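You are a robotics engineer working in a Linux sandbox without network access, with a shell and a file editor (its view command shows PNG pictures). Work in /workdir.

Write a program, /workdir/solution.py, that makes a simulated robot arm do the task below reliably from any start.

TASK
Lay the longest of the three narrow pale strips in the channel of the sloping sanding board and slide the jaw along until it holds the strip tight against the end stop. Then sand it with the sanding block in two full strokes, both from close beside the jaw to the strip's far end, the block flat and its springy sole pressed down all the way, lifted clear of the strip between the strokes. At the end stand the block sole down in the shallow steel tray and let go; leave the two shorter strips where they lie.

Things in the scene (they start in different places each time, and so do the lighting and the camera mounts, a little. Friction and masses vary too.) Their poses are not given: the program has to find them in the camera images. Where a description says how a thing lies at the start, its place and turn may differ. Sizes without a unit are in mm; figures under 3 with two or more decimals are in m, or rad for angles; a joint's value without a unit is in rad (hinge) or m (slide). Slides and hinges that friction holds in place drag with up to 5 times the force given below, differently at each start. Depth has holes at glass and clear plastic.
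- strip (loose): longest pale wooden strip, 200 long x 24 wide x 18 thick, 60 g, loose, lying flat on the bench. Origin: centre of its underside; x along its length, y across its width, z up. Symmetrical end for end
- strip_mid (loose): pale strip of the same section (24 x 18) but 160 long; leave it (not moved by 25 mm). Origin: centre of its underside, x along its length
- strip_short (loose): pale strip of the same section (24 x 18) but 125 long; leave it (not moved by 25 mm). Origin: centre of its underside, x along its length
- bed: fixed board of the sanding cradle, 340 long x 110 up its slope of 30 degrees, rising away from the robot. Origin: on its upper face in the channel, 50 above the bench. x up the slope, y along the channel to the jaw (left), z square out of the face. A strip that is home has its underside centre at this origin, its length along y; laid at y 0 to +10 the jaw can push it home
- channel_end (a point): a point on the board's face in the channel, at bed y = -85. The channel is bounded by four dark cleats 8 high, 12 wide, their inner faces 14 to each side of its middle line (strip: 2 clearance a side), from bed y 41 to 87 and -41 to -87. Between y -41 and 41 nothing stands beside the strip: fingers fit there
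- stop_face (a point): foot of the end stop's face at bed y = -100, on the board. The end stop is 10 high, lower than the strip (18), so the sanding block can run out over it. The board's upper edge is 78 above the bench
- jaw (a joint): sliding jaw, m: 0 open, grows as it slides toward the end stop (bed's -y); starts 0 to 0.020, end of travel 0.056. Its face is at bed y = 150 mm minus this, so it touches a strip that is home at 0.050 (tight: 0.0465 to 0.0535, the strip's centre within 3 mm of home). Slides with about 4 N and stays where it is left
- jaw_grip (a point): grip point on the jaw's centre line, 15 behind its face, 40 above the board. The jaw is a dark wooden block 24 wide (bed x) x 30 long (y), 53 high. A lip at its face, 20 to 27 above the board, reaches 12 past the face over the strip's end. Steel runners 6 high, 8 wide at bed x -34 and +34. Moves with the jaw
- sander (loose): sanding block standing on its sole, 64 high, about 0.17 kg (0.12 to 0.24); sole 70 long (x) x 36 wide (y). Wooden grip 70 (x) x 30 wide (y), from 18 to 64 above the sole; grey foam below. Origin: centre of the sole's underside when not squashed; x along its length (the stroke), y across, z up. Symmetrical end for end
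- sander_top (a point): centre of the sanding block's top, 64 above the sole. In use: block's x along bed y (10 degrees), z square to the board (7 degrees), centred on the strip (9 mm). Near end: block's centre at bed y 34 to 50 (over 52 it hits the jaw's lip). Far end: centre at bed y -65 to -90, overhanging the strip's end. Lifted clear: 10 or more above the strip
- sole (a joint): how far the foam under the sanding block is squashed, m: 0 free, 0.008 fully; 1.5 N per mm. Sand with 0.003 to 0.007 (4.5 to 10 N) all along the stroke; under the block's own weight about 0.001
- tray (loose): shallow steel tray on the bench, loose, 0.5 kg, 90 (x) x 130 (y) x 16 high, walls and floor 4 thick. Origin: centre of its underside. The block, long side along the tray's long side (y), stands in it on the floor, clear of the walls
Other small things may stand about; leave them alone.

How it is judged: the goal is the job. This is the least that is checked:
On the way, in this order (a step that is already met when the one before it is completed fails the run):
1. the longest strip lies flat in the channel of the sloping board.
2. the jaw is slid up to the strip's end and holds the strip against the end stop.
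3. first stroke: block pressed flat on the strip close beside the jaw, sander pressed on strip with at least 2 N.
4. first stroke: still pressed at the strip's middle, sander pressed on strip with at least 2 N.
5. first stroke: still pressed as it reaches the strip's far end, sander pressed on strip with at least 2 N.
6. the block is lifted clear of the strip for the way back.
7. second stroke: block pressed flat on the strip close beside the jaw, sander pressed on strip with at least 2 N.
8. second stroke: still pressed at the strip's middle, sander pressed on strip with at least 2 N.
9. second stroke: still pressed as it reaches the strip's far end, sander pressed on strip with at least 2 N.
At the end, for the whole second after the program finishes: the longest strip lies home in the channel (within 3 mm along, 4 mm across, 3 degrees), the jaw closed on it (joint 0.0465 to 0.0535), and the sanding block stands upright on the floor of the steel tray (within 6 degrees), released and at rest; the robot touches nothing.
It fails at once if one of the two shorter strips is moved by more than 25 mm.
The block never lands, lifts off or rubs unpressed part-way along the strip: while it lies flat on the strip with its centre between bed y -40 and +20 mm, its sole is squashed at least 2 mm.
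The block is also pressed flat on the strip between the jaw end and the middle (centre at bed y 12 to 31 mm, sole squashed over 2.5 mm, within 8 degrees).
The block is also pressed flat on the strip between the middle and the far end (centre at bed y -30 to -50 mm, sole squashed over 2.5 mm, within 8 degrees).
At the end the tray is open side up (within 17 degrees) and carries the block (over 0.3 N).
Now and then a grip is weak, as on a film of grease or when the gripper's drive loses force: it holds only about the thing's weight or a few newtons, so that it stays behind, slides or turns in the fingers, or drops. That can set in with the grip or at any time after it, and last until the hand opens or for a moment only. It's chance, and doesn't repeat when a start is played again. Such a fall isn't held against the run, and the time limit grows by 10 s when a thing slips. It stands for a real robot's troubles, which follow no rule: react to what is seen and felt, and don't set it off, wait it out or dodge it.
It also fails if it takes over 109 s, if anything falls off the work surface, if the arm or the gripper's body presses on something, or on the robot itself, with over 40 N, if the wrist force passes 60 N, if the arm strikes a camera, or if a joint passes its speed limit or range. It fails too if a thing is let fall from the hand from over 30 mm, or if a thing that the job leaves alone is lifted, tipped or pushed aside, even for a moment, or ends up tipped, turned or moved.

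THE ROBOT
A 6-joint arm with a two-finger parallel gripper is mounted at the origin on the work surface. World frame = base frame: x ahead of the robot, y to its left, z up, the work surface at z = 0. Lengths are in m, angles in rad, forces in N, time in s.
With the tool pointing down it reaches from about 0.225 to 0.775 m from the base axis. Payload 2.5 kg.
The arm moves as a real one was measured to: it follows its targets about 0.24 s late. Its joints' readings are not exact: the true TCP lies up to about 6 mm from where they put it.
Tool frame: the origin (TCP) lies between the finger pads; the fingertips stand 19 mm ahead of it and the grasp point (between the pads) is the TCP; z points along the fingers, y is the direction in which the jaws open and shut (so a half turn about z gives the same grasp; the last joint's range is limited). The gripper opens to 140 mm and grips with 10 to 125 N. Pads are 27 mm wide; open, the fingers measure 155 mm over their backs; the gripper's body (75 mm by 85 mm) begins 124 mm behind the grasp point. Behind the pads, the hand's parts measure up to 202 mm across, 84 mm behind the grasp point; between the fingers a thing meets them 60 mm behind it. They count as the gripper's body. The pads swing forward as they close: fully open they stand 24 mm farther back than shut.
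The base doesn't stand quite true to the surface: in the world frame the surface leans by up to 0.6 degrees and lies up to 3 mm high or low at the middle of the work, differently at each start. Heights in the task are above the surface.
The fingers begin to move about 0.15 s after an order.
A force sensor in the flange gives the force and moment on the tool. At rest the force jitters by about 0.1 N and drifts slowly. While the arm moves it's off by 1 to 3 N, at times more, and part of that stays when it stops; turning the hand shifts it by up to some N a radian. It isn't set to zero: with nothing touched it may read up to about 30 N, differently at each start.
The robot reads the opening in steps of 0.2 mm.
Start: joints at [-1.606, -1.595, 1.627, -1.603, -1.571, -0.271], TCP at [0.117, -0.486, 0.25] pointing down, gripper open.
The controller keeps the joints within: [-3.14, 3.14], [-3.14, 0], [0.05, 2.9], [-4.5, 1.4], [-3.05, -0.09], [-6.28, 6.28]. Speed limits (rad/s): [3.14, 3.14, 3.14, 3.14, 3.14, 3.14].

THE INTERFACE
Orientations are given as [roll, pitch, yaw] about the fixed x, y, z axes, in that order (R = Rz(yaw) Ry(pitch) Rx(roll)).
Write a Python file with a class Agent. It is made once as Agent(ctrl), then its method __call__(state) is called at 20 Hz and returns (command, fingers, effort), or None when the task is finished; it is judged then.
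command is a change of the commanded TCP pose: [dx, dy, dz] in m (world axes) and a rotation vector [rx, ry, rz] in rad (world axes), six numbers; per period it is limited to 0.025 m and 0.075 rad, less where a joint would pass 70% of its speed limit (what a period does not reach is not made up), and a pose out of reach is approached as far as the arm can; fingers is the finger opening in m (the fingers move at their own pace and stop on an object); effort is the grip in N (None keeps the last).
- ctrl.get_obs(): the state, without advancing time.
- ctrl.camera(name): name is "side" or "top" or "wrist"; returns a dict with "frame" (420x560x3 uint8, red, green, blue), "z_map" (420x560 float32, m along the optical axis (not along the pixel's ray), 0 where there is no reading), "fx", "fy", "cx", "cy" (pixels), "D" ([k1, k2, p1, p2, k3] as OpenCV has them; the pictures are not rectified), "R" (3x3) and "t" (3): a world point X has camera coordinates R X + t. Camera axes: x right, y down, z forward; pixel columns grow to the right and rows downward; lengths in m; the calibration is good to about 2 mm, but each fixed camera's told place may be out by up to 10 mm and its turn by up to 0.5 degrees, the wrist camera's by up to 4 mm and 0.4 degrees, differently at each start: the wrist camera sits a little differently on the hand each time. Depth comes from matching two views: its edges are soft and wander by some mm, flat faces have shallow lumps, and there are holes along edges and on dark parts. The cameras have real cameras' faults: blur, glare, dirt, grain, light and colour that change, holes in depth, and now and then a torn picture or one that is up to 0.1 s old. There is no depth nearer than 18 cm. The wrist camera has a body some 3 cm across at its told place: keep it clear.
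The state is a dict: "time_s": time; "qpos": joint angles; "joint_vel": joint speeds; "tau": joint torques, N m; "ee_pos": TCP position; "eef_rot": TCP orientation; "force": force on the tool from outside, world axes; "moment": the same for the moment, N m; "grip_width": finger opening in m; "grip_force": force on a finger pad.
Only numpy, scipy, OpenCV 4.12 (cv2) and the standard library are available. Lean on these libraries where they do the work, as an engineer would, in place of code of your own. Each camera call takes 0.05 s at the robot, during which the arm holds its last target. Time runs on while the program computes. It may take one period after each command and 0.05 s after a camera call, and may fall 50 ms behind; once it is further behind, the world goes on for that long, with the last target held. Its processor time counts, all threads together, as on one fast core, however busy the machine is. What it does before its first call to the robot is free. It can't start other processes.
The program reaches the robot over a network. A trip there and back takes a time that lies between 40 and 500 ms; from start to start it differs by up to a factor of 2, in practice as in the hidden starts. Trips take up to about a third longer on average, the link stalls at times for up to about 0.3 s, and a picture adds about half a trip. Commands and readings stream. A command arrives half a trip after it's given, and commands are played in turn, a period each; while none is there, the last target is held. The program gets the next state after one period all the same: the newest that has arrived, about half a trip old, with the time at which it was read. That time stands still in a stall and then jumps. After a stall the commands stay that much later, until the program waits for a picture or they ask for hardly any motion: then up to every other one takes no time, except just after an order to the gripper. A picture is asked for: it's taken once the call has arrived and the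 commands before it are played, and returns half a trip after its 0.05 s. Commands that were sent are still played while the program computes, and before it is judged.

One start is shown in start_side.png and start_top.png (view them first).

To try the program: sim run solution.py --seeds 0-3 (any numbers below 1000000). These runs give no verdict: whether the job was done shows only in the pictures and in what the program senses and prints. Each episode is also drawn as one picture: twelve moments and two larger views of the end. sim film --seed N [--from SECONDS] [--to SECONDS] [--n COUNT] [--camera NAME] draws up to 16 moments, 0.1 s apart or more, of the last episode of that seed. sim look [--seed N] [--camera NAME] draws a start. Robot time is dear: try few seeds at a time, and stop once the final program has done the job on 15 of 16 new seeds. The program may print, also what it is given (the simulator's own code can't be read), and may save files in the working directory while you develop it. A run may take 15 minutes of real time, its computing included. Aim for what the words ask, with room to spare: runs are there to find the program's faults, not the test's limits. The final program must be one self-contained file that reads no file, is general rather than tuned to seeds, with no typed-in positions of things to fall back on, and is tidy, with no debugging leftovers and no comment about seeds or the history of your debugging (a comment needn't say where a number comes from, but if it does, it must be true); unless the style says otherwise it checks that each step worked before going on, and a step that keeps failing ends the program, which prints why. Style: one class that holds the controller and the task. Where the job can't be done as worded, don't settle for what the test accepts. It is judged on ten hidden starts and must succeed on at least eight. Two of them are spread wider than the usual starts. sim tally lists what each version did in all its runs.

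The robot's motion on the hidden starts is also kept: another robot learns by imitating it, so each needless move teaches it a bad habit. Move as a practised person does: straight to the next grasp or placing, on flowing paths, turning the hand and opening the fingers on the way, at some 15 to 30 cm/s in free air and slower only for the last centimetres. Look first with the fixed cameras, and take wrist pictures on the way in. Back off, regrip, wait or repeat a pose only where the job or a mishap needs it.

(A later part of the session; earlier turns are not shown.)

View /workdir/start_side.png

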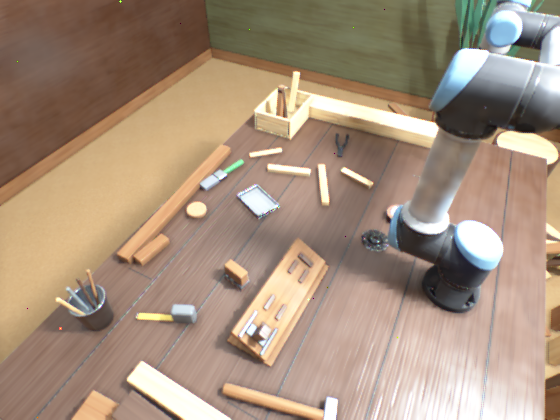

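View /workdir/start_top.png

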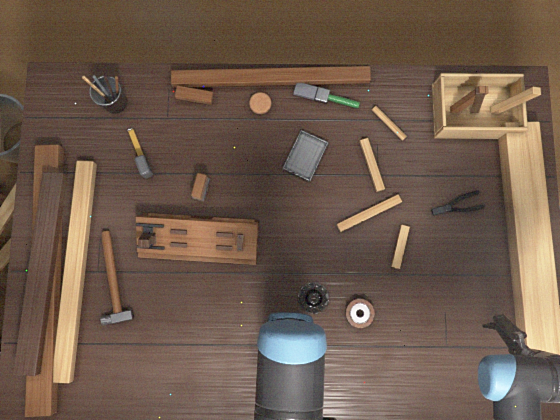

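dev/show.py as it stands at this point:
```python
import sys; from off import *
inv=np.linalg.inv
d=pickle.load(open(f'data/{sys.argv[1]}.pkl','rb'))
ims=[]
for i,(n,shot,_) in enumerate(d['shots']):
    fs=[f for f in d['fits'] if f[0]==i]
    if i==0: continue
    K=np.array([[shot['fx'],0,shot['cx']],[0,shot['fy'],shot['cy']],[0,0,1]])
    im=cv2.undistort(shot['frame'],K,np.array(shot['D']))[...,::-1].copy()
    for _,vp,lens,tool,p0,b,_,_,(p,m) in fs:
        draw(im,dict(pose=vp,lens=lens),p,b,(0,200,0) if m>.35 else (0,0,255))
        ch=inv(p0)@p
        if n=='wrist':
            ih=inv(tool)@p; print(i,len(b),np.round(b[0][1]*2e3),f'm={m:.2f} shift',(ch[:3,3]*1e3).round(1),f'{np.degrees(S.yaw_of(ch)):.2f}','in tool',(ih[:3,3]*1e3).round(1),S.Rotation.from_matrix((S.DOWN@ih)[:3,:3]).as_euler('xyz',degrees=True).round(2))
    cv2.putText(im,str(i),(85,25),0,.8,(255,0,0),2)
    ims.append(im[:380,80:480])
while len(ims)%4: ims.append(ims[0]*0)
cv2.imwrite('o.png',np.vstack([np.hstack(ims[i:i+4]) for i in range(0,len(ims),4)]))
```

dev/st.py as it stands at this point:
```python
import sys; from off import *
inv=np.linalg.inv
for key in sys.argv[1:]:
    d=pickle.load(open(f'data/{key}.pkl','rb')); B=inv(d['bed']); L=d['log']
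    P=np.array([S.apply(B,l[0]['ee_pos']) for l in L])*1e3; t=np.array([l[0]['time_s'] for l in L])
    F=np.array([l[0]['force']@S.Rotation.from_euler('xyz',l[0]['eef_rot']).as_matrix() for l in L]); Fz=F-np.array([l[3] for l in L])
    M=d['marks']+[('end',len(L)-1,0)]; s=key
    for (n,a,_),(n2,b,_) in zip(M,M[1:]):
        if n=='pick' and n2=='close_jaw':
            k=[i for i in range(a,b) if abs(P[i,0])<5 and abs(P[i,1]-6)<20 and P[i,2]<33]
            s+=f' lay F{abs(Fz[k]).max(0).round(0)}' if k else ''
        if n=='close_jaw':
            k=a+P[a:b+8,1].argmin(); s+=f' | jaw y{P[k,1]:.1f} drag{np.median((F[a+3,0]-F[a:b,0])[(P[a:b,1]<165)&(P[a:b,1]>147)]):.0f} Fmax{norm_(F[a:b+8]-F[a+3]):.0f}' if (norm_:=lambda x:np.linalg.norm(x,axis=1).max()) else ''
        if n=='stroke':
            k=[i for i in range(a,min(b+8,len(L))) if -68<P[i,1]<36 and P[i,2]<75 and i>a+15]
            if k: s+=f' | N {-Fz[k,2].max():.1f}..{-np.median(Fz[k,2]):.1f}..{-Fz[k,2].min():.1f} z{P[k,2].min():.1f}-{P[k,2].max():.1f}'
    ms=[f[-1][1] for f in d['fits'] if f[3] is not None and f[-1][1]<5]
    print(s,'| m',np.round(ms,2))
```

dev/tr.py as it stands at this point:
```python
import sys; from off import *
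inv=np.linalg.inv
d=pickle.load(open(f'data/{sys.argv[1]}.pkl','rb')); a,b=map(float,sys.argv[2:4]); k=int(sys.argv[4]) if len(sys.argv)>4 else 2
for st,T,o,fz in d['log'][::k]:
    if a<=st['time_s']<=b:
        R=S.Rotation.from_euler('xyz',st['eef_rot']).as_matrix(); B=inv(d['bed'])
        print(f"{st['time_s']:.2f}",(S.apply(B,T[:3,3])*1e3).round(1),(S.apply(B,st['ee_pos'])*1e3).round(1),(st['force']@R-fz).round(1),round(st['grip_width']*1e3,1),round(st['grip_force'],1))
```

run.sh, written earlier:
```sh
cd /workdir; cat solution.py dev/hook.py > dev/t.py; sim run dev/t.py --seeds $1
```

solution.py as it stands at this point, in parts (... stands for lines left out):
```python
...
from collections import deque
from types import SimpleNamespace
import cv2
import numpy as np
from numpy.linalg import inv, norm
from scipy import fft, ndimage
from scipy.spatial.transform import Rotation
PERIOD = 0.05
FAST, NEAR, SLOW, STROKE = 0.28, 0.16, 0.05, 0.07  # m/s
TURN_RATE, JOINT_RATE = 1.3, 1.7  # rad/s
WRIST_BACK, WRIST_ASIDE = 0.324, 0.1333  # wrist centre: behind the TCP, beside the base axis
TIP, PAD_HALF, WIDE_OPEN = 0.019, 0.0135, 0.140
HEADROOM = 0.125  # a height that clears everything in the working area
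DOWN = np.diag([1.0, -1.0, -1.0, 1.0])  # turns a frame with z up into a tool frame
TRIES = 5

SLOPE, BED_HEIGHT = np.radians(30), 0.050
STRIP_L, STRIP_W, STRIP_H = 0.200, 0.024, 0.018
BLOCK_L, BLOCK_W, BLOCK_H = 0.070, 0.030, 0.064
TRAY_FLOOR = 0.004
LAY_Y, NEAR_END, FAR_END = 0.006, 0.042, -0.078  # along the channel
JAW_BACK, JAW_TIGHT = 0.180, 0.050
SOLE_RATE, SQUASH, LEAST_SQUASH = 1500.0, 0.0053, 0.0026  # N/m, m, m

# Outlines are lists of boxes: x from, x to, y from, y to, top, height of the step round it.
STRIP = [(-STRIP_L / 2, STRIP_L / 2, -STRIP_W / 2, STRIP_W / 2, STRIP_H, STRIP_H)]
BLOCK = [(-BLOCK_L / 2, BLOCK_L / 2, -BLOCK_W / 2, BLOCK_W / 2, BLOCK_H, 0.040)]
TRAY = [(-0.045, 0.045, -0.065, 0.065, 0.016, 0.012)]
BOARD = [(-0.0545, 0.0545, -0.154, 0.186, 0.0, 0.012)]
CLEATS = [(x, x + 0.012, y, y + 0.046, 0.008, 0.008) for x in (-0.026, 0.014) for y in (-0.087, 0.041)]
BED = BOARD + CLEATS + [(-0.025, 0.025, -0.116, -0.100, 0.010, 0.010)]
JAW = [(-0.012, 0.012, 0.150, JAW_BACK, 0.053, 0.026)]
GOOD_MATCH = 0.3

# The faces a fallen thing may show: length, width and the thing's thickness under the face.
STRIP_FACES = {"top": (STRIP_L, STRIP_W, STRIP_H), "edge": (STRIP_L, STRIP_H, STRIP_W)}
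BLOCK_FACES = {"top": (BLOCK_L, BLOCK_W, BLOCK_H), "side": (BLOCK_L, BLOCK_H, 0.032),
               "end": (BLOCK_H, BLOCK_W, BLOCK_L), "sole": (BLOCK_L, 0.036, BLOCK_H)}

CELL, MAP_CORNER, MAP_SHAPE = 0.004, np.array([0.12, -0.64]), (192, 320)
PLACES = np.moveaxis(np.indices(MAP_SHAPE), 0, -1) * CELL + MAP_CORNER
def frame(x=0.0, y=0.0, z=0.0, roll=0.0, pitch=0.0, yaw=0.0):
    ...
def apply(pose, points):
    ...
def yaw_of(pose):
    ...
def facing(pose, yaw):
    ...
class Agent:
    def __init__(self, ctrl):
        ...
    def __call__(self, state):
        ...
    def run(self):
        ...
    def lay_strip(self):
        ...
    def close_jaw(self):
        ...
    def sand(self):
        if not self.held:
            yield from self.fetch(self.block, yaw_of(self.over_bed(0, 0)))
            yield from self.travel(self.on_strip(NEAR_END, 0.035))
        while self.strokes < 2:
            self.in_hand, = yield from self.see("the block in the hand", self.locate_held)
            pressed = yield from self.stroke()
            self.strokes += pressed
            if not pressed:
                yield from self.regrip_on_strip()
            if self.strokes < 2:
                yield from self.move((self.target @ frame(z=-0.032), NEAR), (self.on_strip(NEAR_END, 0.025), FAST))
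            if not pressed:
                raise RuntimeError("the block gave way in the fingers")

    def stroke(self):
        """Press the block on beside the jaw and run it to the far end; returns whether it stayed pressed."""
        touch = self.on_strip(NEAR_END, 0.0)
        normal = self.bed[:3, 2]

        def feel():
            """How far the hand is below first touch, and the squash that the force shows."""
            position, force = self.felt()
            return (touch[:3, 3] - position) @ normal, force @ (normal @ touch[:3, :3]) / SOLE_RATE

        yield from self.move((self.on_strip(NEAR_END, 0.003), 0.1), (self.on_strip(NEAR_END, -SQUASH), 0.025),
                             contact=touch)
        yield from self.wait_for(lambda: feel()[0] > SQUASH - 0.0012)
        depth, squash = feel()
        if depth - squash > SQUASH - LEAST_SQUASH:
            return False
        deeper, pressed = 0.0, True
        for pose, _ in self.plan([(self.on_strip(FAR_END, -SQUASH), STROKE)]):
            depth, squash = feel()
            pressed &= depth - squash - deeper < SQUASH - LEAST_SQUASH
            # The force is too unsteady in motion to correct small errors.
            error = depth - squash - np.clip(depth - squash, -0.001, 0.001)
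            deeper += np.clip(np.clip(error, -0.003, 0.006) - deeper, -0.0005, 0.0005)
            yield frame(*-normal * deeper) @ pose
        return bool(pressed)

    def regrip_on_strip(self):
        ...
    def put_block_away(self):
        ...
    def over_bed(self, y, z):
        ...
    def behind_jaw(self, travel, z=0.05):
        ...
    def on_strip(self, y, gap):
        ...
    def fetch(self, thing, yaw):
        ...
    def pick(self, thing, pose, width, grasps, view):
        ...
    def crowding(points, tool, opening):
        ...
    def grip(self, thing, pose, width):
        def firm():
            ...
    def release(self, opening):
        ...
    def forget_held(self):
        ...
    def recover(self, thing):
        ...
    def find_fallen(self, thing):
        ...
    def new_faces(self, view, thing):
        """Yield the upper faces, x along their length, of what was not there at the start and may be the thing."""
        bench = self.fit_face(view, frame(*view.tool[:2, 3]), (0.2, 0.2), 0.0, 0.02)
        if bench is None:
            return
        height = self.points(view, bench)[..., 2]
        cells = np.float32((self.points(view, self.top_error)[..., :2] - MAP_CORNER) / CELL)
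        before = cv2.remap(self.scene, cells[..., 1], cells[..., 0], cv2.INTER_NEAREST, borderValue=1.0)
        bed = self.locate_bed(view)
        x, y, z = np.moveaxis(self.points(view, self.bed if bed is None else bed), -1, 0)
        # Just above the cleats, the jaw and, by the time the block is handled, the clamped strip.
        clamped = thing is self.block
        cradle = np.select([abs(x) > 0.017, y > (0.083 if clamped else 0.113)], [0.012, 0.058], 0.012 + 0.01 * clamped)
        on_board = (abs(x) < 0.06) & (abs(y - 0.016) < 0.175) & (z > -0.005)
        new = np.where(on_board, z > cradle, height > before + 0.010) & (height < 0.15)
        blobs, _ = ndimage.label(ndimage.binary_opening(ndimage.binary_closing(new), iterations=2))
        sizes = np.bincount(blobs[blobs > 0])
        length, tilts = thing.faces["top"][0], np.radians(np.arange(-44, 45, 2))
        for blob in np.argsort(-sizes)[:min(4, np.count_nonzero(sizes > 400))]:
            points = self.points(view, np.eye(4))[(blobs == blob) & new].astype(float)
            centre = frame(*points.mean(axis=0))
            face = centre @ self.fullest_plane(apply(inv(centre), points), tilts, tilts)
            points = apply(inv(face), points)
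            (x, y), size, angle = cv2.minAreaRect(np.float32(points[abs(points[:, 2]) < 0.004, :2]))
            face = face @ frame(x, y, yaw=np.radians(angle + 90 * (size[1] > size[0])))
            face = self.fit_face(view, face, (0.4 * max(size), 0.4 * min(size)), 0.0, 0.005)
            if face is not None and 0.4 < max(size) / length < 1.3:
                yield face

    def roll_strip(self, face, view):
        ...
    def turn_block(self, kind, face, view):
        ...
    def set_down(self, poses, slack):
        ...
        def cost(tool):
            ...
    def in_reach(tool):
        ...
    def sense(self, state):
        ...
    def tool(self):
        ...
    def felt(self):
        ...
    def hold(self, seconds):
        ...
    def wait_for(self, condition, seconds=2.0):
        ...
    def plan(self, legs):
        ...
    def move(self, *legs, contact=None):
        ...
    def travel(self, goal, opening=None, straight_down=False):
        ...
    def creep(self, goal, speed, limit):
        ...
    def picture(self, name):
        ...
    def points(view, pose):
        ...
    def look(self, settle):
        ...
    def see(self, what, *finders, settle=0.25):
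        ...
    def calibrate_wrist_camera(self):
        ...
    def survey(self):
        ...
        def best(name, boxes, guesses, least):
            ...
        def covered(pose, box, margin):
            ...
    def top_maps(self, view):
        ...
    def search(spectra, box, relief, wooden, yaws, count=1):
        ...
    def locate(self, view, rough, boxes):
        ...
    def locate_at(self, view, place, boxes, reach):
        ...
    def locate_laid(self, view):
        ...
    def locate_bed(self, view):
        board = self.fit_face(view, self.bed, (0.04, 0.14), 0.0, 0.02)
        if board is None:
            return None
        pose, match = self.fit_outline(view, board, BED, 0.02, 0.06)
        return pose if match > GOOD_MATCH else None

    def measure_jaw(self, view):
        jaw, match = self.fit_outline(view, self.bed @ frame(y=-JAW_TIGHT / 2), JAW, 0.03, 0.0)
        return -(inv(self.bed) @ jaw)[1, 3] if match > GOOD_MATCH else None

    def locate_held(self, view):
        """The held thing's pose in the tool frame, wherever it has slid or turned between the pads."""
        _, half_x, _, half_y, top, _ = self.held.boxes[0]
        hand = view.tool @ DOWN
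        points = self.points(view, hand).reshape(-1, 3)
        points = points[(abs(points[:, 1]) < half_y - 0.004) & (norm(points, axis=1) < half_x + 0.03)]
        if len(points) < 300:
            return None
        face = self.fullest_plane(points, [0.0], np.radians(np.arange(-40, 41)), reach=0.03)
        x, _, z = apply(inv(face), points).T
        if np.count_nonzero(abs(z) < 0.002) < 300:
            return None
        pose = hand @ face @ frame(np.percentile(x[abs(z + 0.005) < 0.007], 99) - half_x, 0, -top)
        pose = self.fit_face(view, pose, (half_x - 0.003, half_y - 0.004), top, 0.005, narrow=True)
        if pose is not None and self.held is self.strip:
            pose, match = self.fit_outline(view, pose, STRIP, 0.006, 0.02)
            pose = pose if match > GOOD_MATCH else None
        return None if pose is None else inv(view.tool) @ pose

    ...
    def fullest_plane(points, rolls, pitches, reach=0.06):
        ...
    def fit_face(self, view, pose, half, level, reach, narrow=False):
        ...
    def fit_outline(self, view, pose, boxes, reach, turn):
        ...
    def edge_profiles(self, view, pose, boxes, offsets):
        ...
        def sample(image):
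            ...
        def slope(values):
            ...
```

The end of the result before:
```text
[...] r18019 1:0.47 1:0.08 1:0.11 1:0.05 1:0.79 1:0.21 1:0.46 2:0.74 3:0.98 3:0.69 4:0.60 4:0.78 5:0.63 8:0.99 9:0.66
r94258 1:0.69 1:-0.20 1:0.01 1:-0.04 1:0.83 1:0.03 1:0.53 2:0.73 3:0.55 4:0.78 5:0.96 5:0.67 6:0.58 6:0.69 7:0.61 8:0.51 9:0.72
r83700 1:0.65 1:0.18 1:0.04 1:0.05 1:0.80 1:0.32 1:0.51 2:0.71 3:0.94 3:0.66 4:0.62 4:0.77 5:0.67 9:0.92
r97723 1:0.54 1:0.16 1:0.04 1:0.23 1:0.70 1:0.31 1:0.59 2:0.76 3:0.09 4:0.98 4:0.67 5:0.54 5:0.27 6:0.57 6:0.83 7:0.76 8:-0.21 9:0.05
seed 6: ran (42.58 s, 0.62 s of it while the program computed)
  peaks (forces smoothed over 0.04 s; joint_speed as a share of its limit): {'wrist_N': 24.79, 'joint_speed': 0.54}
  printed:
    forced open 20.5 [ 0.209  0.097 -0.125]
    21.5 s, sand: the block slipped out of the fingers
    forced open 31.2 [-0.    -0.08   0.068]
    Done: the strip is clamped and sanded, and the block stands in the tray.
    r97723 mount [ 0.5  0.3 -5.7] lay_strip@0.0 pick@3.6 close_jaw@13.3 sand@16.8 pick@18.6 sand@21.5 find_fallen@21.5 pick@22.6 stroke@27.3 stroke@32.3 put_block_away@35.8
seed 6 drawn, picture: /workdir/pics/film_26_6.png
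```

```bash
cd /workdir; python3 - <<'E'
s=open('solution.py').read()
i=s.index("    def measure_jaw"); j=s.index("    def locate_held")
s=s[:i]+'''    def measure_jaw(self, view):
        """How far the jaw has slid, from the middle of its top."""
        x, y, z = self.points(view, self.bed).reshape(-1, 3).T
        y = y[(abs(x) < 0.015) & (y > 0.08) & (y < JAW_BACK + 0.01) & (abs(z - JAW_H) < 0.003)]
        return JAW_BACK - JAW_L / 2 - np.percentile(y, [3, 97]).mean() if len(y) > 200 else None

'''+s[j:]
s=s.replace("JAW = [(-0.012, 0.012, 0.150, JAW_BACK, 0.053, 0.026)]\n","").replace("JAW_BACK, JAW_TIGHT = 0.180, 0.050","JAW_L, JAW_H, JAW_BACK, JAW_TIGHT = 0.030, 0.053, 0.180, 0.050")
s=s.replace("[0.012, 0.058]","[0.012, JAW_H + 0.005]")
open('solution.py','w').write(s)
E
cd dev; python3 show.py r97723 | tail -7;  python3 st.py r97723 r83700; python3 tr.py r83700 24.5 30
```

View /workdir/dev/o.png

```text
6 1 64.0 m=0.10 shift [14.8 -2.2  0. ] 3.18 in tool [ -83.9 -290.5  128.1] [-52.12  14.82 115.27]
6 1 70.0 m=-0.06 shift [0.2 1.2 0. ] 8.28 in tool [ -79.9 -276.   127.6] [-51.17  18.81 118.57]
7 1 70.0 m=9.00 shift [-2.2  0.  -0.9] -0.00 in tool [-2.2  0.  48.9] [ 0.   -0.06  0.  ]
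8 1 70.0 m=9.00 shift [ 21.5   0.  -23.1] 0.00 in tool [19.3  0.  72. ] [-0.  -0.1  0. ]
9 1 70.0 m=9.00 shift [ 1.5 -0.  -2.6] -0.00 in tool [20.8  0.  74.6] [-0.   -1.48 -0.  ]
9 1 90.0 m=0.93 shift [ 4.4 -0.   0. ] 1.06 in tool [ 20.    3.7 134.8] [  0.23   0.05 -88.88]
10 1 70.0 m=0.74 shift [2.4 0.9 0. ] 0.32 in tool [ 23.1  -0.8 151.5] [-0.02 -1.47  0.32]
r97723 lay F[1. 1. 1.] | jaw y142.4 drag13 Fmax26 | N 6.6..7.4..8.6 z61.7-61.8 | m [ 0.76  0.99  0.76  0.58  0.74  0.8   0.14  0.83  0.    0.23  0.    0.1  -0.1   0.1  -0.06  0.93  0.74]
r83700 lay F[2. 2. 1.] | jaw y141.8 drag12 Fmax26 | N -0.6..5.3..7.0 z59.4-63.2 | N 5.4..6.6..8.0 z61.6-61.7 | N 5.5..6.1..7.5 z61.5-61.6 | m [0.71 0.94 0.7  0.65 0.77 0.68 0.93 0.68]
24.57 [ 0.  38.9 71.6] [-0.1 41.7 98.4] [-0.3  0.2 -0.4] 28.0 60.2
24.68 [ 0.  38.7 67.5] [-0.1 41.3 94.4] [-0.1 -0.4  0.3] 28.0 60.2
24.77 [ 0.  38.7 65.3] [-0.1 40.8 88.9] [-0.8 -0.1  0.3] 28.0 60.2
24.86 [ 0.  38.7 63.8] [-0.1 40.1 82.7] [-0.4 -0.7  0.2] 28.0 60.2
24.97 [ 0.  38.7 63. ] [-0.2 39.4 76. ] [ 0.1  0.3 -0.3] 28.0 60.2
25.07 [ 0.  38.7 62.9] [-0.2 39.  71.2] [ 0.6  1.1 -0.8] 28.0 60.2
25.18 [ 0.  38.7 62.9] [-0.2 38.8 67.6] [0.1 0.6 0.4] 28.0 60.2
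25.26 [ 0.  38.7 62.9] [-0.2 38.7 65.7] [-0.1  0.7 -3.9] 28.0 60.6
25.38 [ 0.  38.7 62.9] [-0.2 38.7 64.2] [ 0.2  0.7 -6.4] 28.0 60.8
25.48 [ 0.  38.2 62.9] [-0.2 38.7 63.6] [ 0.5  1.1 -8. ] 28.0 60.9
25.57 [ 0.  35.7 62.9] [-0.2 38.7 63.3] [ 1.   1.7 -8.7] 28.0 61.0
25.66 [ 0.  31.2 62.9] [-0.2 38.7 63.1] [ 1.5  1.7 -8.2] 28.0 61.0
25.77 [ 0.  24.7 62.9] [-0.2 38.7 63.1] [ 0.7  1.9 -8.3] 28.0 61.0
25.87 [ 0.  17.7 62.9] [-0.1 38.4 63.1] [-2.2  1.1 -7.4] 28.0 61.0
25.98 [ 0.  10.7 62.9] [ 0.2 36.6 63.2] [-3.2  0.6 -6.7] 28.0 61.0
26.07 [-0.   3.7 62.9] [ 0.2 33.5 63.2] [-3.4  0.5 -6.3] 28.0 61.0
26.17 [-0.  -3.3 62.9] [ 0.3 28.6 63.2] [-3.1  0.9 -6.8] 28.0 61.0
26.27 [ -0.  -10.3  62.9] [ 0.3 22.1 63.2] [-2.1  1.3 -6.8] 28.0 61.0
26.35 [ -0.  -17.3  62.9] [ 0.3 17.2 63.2] [-2.6  0.  -7. ] 28.0 61.0
26.47 [ -0.  -24.3  61.9] [-0.   8.9 62.9] [-0.8 -0.1 -0.2] 31.0 0.3
26.55 [ -0.  -31.3  60.9] [-0.   3.1 62.9] [-0.8  0.3  0.2] 31.0 0.4
26.68 [ -0.  -38.3  59.9] [-0.  -5.6 62.9] [-0.1 -0.5  0.3] 29.1 27.8
26.77 [ -0.  -45.3  59.1] [  0.  -12.5  62.7] [-1.3  0.2 -1.5] 28.4 59.4
26.87 [ -0.  -52.3  59.4] [  0.1 -18.9  62.3] [-1.  -0.3 -2. ] 28.4 59.5
26.97 [ -0.  -59.3  59. ] [  0.1 -25.8  61.6] [-1.   1.3 -2.6] 28.4 59.7
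27.07 [ -0.  -66.3  59.1] [  0.2 -32.8  60.7] [-1.6  0.1 -4.7] 28.4 59.8
27.18 [ -0.  -73.   59.4] [  0.2 -40.3  60. ] [-2.1  0.7 -5.4] 28.4 59.9
27.27 [ -0.  -77.8  59.3] [  0.3 -46.7  59.7] [-1.4  0.2 -5.2] 28.4 60.0
27.36 [ -0.  -80.6  59.2] [  0.3 -53.1  59.5] [-2.1  1.2 -5.8] 28.4 60.0
27.46 [ -0.  -81.3  59.3] [  0.3 -60.1  59.4] [-2.2  0.4 -6.1] 28.4 60.0
27.57 [ -0.  -81.3  59.3] [  0.3 -67.2  59.5] [-2.4  0.8 -6.3] 28.4 60.0
27.67 [ -0.  -81.3  59.3] [  0.3 -72.7  59.5] [-1.6  0.1 -5.6] 28.4 60.0
27.76 [ -0.  -81.3  59.3] [  0.3 -76.4  59.5] [-1.4  0.4 -6.4] 28.4 60.0
27.86 [ -0.  -81.3  59.3] [  0.3 -78.8  59.5] [-2.1 -0.1 -6.5] 28.4 60.0
27.98 [ -0.  -81.3  59.3] [  0.3 -80.2  59.5] [-1.9 -0.3 -6.3] 28.4 60.0
28.07 [ -0.  -81.3  59.3] [  0.3 -80.7  59.5] [-1.2 -0.1 -1.6] 30.6 0.0
28.17 [ -0.  -80.9  60.3] [ -0.2 -81.1  59.3] [-0.2 -0.1 -1.8] 38.0 0.4
28.27 [ -0.  -79.9  62.2] [ -0.1 -81.2  59.3] [-1.3  0.2 -1.7] 38.0 0.4
28.36 [ -0.  -79.   64.1] [ -0.1 -81.2  59.3] [-0.8  0.2 -1.6] 38.0 0.4
28.47 [ -0.  -78.2  65.7] [ -0.2 -81.2  59.4] [-0.4  0.5 -1.6] 38.0 0.4
28.57 [ -0. -78.  66.] [ -0.2 -81.   59.9] [-0.8  0.3 -0.8] 38.0 0.3
28.65 [ -0. -78.  66.] [ -0.2 -80.6  60.8] [-0.9  0.3 -0.3] 38.0 0.3
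28.77 [ -0. -78.  66.] [ -0.2 -79.7  62.5] [-0.   0.7  0.4] 38.0 0.4
28.88 [ -0. -78.  66.] [ -0.2 -78.9  64.1] [-0.2  0.7  0.1] 38.0 0.4
28.98 [ -0. -78.  66.] [ -0.1 -78.5  65. ] [ 0.4  0.3 -0.2] 38.0 0.4
29.07 [ -0. -78.  66.] [ -0.2 -78.2  65.5] [ 0.1 -1.3 -0.5] 28.7 38.2
29.16 [ -0.  -78.   69.4] [ -0.1 -78.1  65.7] [0.3 0.  0.9] 28.2 61.1
29.27 [ -0.  -78.   77.4] [ -0.1 -78.1  65.9] [0.  0.  0.4] 28.2 61.1
29.38 [  0.  -72.   86.2] [ -0.1 -78.   65.9] [ 0.  -0.2  0.5] 28.2 61.1
29.46 [  0.  -58.   93.4] [ -0.2 -78.   66.1] [-0.8  0.   0.6] 28.2 61.1
29.56 [  0.  -36.1  95.6] [ -0.3 -78.   67.8] [0.1 0.2 1.2] 28.2 61.1
29.66 [ 0.  -8.1 93.9] [ -0.3 -77.7  72.2] [1.5 1.3 0.7] 28.2 61.1
29.75 [-0.  16.2 92.5] [ -0.2 -75.1  78.1] [0.9 0.4 0.7] 28.2 61.1
29.88 [ 0.  32.5 91.6] [  0.1 -64.6  86.4] [1.9 1.2 0.3] 28.2 61.1
29.97 [ 0.  40.8 91.1] [  0.5 -50.6  90.5] [ 0.9 -0.   0.1] 28.2 61.1
```

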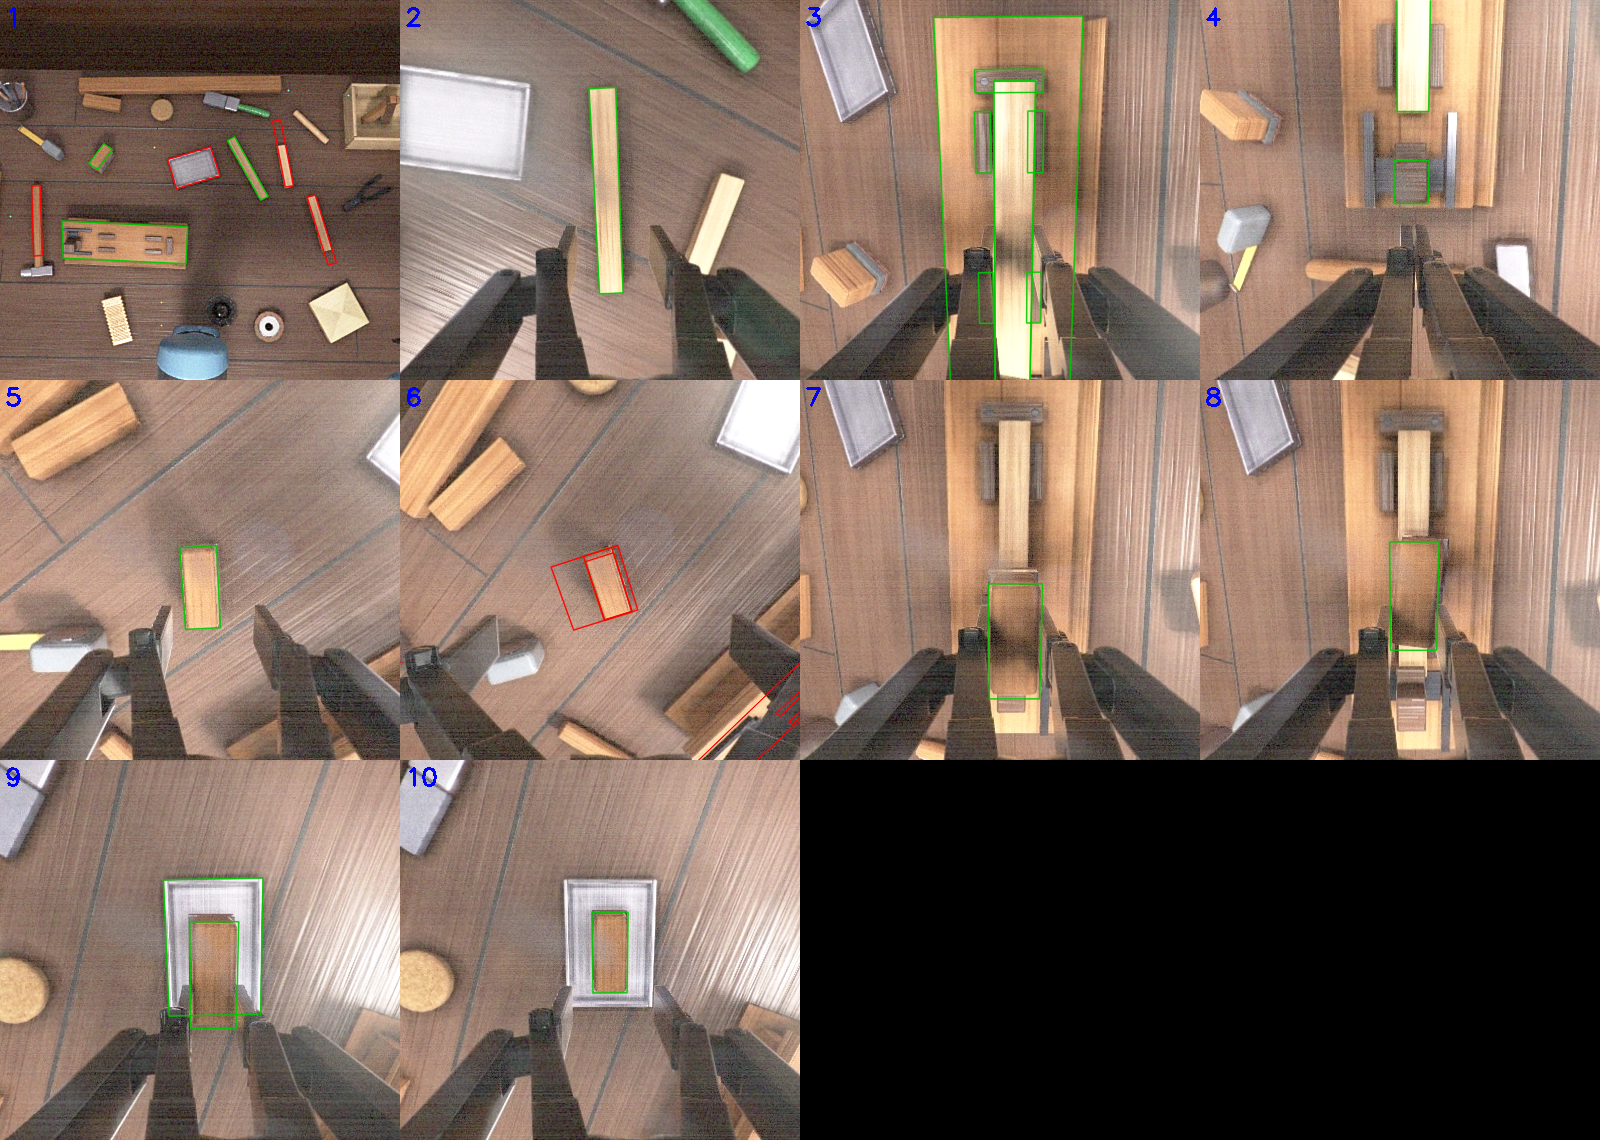

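```bash
cd /workdir; python3 - <<'E'
s=open('solution.py').read()
def between(a,b,new):
    global s
    i=s.index(a); j=s.index(b,i); s=s[:i]+new+s[j:]
between("        while self.strokes < 2:","    def stroke",'''        while self.strokes < 2:
            self.in_hand, = yield from self.see("the block in the hand", self.locate_held)
            slid = frame(z=self.block.grip) @ DOWN @ self.in_hand
            if norm(slid[:3, 3]) > 0.011 or abs(slid[2, 0]) > 0.2:
                yield from self.move((self.on_strip(NEAR_END, 0.01), SLOW), (self.on_strip(NEAR_END, -0.001), 0.025))
                sound = False
            else:
                sound = yield from self.stroke()
            self.strokes += sound
            if not sound:
                yield from self.regrip_on_strip()
            if self.strokes < 2:
                yield from self.move((self.target @ frame(z=-0.032), NEAR), (self.on_strip(NEAR_END, 0.025), FAST))
            if not sound:
                raise RuntimeError("the block slid in the fingers")

''')
open('solution.py','w').write(s)
E
cd dev; bash run.sh 8-15 | tee last.txt | grep -v -e printed -e drawn; python3 st.py $(grep -o 'r[0-9]* mount' last.txt | cut -d' ' -f1)
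```

```text
seed 8: ran (36.61 s, 0.35 s of it while the program computed)
  peaks (forces smoothed over 0.04 s; joint_speed as a share of its limit): {'wrist_N': 21.44, 'joint_speed': 0.55}
    Done: the strip is clamped and sanded, and the block stands in the tray.
    r11708 mount [-0.1 -2.1 -3.3] lay_strip@0.0 pick@2.8 close_jaw@11.9 sand@15.3 pick@17.3 stroke@21.7 stroke@26.5 put_block_away@30.1
seed 9: ran (38.9 s, 0.33 s of it while the program computed)
  peaks (forces smoothed over 0.04 s; joint_speed as a share of its limit): {'wrist_N': 51.43, 'joint_speed': 0.5}
    Done: the strip is clamped and sanded, and the block stands in the tray.
    r16976 mount [ 1.2  0.6 -4. ] lay_strip@0.0 pick@3.5 close_jaw@13.1 sand@16.3 pick@18.7 stroke@23.3 stroke@28.3 put_block_away@31.9
seed 10: ran (39.42 s, 0.33 s of it while the program computed)
  peaks (forces smoothed over 0.04 s; joint_speed as a share of its limit): {'wrist_N': 26.34, 'joint_speed': 0.5}
    Done: the strip is clamped and sanded, and the block stands in the tray.
    r45846 mount [-1.1 -3.8 -1.2] lay_strip@0.0 pick@3.5 close_jaw@13.3 sand@17.2 pick@19.2 stroke@23.6 stroke@28.7 put_block_away@32.5
seed 11: ran (40.12 s, 0.33 s of it while the program computed)
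  peaks (forces smoothed over 0.04 s; joint_speed as a share of its limit): {'wrist_N': 23.99, 'joint_speed': 0.38}
    Done: the strip is clamped and sanded, and the block stands in the tray.
    r5509 mount [-2.1  0.4 -2.9] lay_strip@0.0 pick@3.5 close_jaw@13.6 sand@17.2 pick@19.7 stroke@24.3 stroke@29.3 put_block_away@33.0
seed 12: ran (39.43 s, 0.31 s of it while the program computed)
  peaks (forces smoothed over 0.04 s; joint_speed as a share of its limit): {'wrist_N': 25.4, 'joint_speed': 0.38}
    Done: the strip is clamped and sanded, and the block stands in the tray.
    r82361 mount [ 1.6 -1.4 -4.2] lay_strip@0.0 pick@3.8 close_jaw@13.3 sand@16.5 pick@18.9 stroke@23.4 stroke@28.4 put_block_away@32.2
seed 13: ran (39.42 s, 0.34 s of it while the program computed)
  peaks (forces smoothed over 0.04 s; joint_speed as a share of its limit): {'wrist_N': 25.1, 'joint_speed': 0.49}
    Done: the strip is clamped and sanded, and the block stands in the tray.
    r41518 mount [ 1.   1.2 -4.6] lay_strip@0.0 pick@3.4 close_jaw@13.0 sand@17.0 pick@18.9 stroke@23.3 stroke@28.5 put_block_away@32.3
seed 14: ran (37.06 s, 0.33 s of it while the program computed)
  peaks (forces smoothed over 0.04 s; joint_speed as a share of its limit): {'wrist_N': 23.77, 'joint_speed': 0.44}
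    Done: the strip is clamped and sanded, and the block stands in the tray.
    r16590 mount [-1.  -0.1 -2.9] lay_strip@0.0 pick@3.2 close_jaw@12.5 sand@15.4 pick@17.4 stroke@21.7 stroke@26.7 put_block_away@30.3
seed 15: ran (37.8 s, 0.33 s of it while the program computed)
  peaks (forces smoothed over 0.04 s; joint_speed as a share of its limit): {'wrist_N': 16.39, 'joint_speed': 0.5}
    Done: the strip is clamped and sanded, and the block stands in the tray.
    r29871 mount [ 0.9 -4.7 -4.8] lay_strip@0.0 pick@2.9 close_jaw@12.9 sand@16.1 pick@18.2 stroke@22.4 stroke@27.3 put_block_away@31.0
8 run
r11708 lay F[1. 1. 1.] | jaw y142.4 drag13 Fmax22 | N 5.4..7.0..7.6 z63.2-63.3 | N 6.2..7.0..8.4 z63.2-63.3 | m [0.76 0.99 0.67 0.64 0.55 0.95 0.59]
r16976 lay F[ 2. 12. 54.] | jaw y142.6 drag13 Fmax22 | N 5.3..6.0..7.2 z62.3-62.9 | N 4.8..5.8..7.3 z61.2-61.8 | m [0.77 0.99 0.66 0.59 0.81 0.93 0.55]
r45846 lay F[1. 1. 2.] | jaw y141.8 drag14 Fmax28 | N 5.6..6.3..7.2 z63.1-63.3 | N 4.9..6.2..6.7 z63.0-63.3 | m [0.73 1.   0.65 0.64 0.71 0.95 0.64]
r5509 lay F[1. 1. 1.] | jaw y142.0 drag13 Fmax25 | N 5.2..6.1..7.3 z63.1-63.5 | N 5.6..6.2..7.2 z63.3-63.5 | m [0.62 0.98 0.68 0.61 0.75 0.94 0.55]
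r82361 lay F[2. 1. 2.] | jaw y143.1 drag11 Fmax26 | N 5.8..6.7..7.6 z67.4-67.5 | N 6.5..7.3..8.4 z67.4-67.5 | m [0.76 0.89 0.69 0.6  0.6  0.96 0.53]
r41518 lay F[1. 1. 1.] | jaw y141.8 drag13 Fmax27 | N 5.9..7.0..8.1 z63.2-63.4 | N 5.2..6.3..7.3 z63.1-63.3 | m [0.68 0.97 0.61 0.61 0.67 0.97 0.61]
r16590 lay F[1. 1. 1.] | jaw y142.8 drag12 Fmax23 | N 6.4..7.7..9.5 z62.8-62.9 | N 6.1..7.0..8.2 z62.8-62.9 | m [0.74 0.98 0.73 0.61 0.56 0.95 0.59]
r29871 lay F[1. 1. 1.] | jaw y141.9 drag5 Fmax17 | N 6.1..7.3..8.0 z62.9-63.0 | N 6.9..7.6..9.6 z62.9-62.9 | m [0.74 0.89 0.7  0.61 0.67 0.96 0.63]
```

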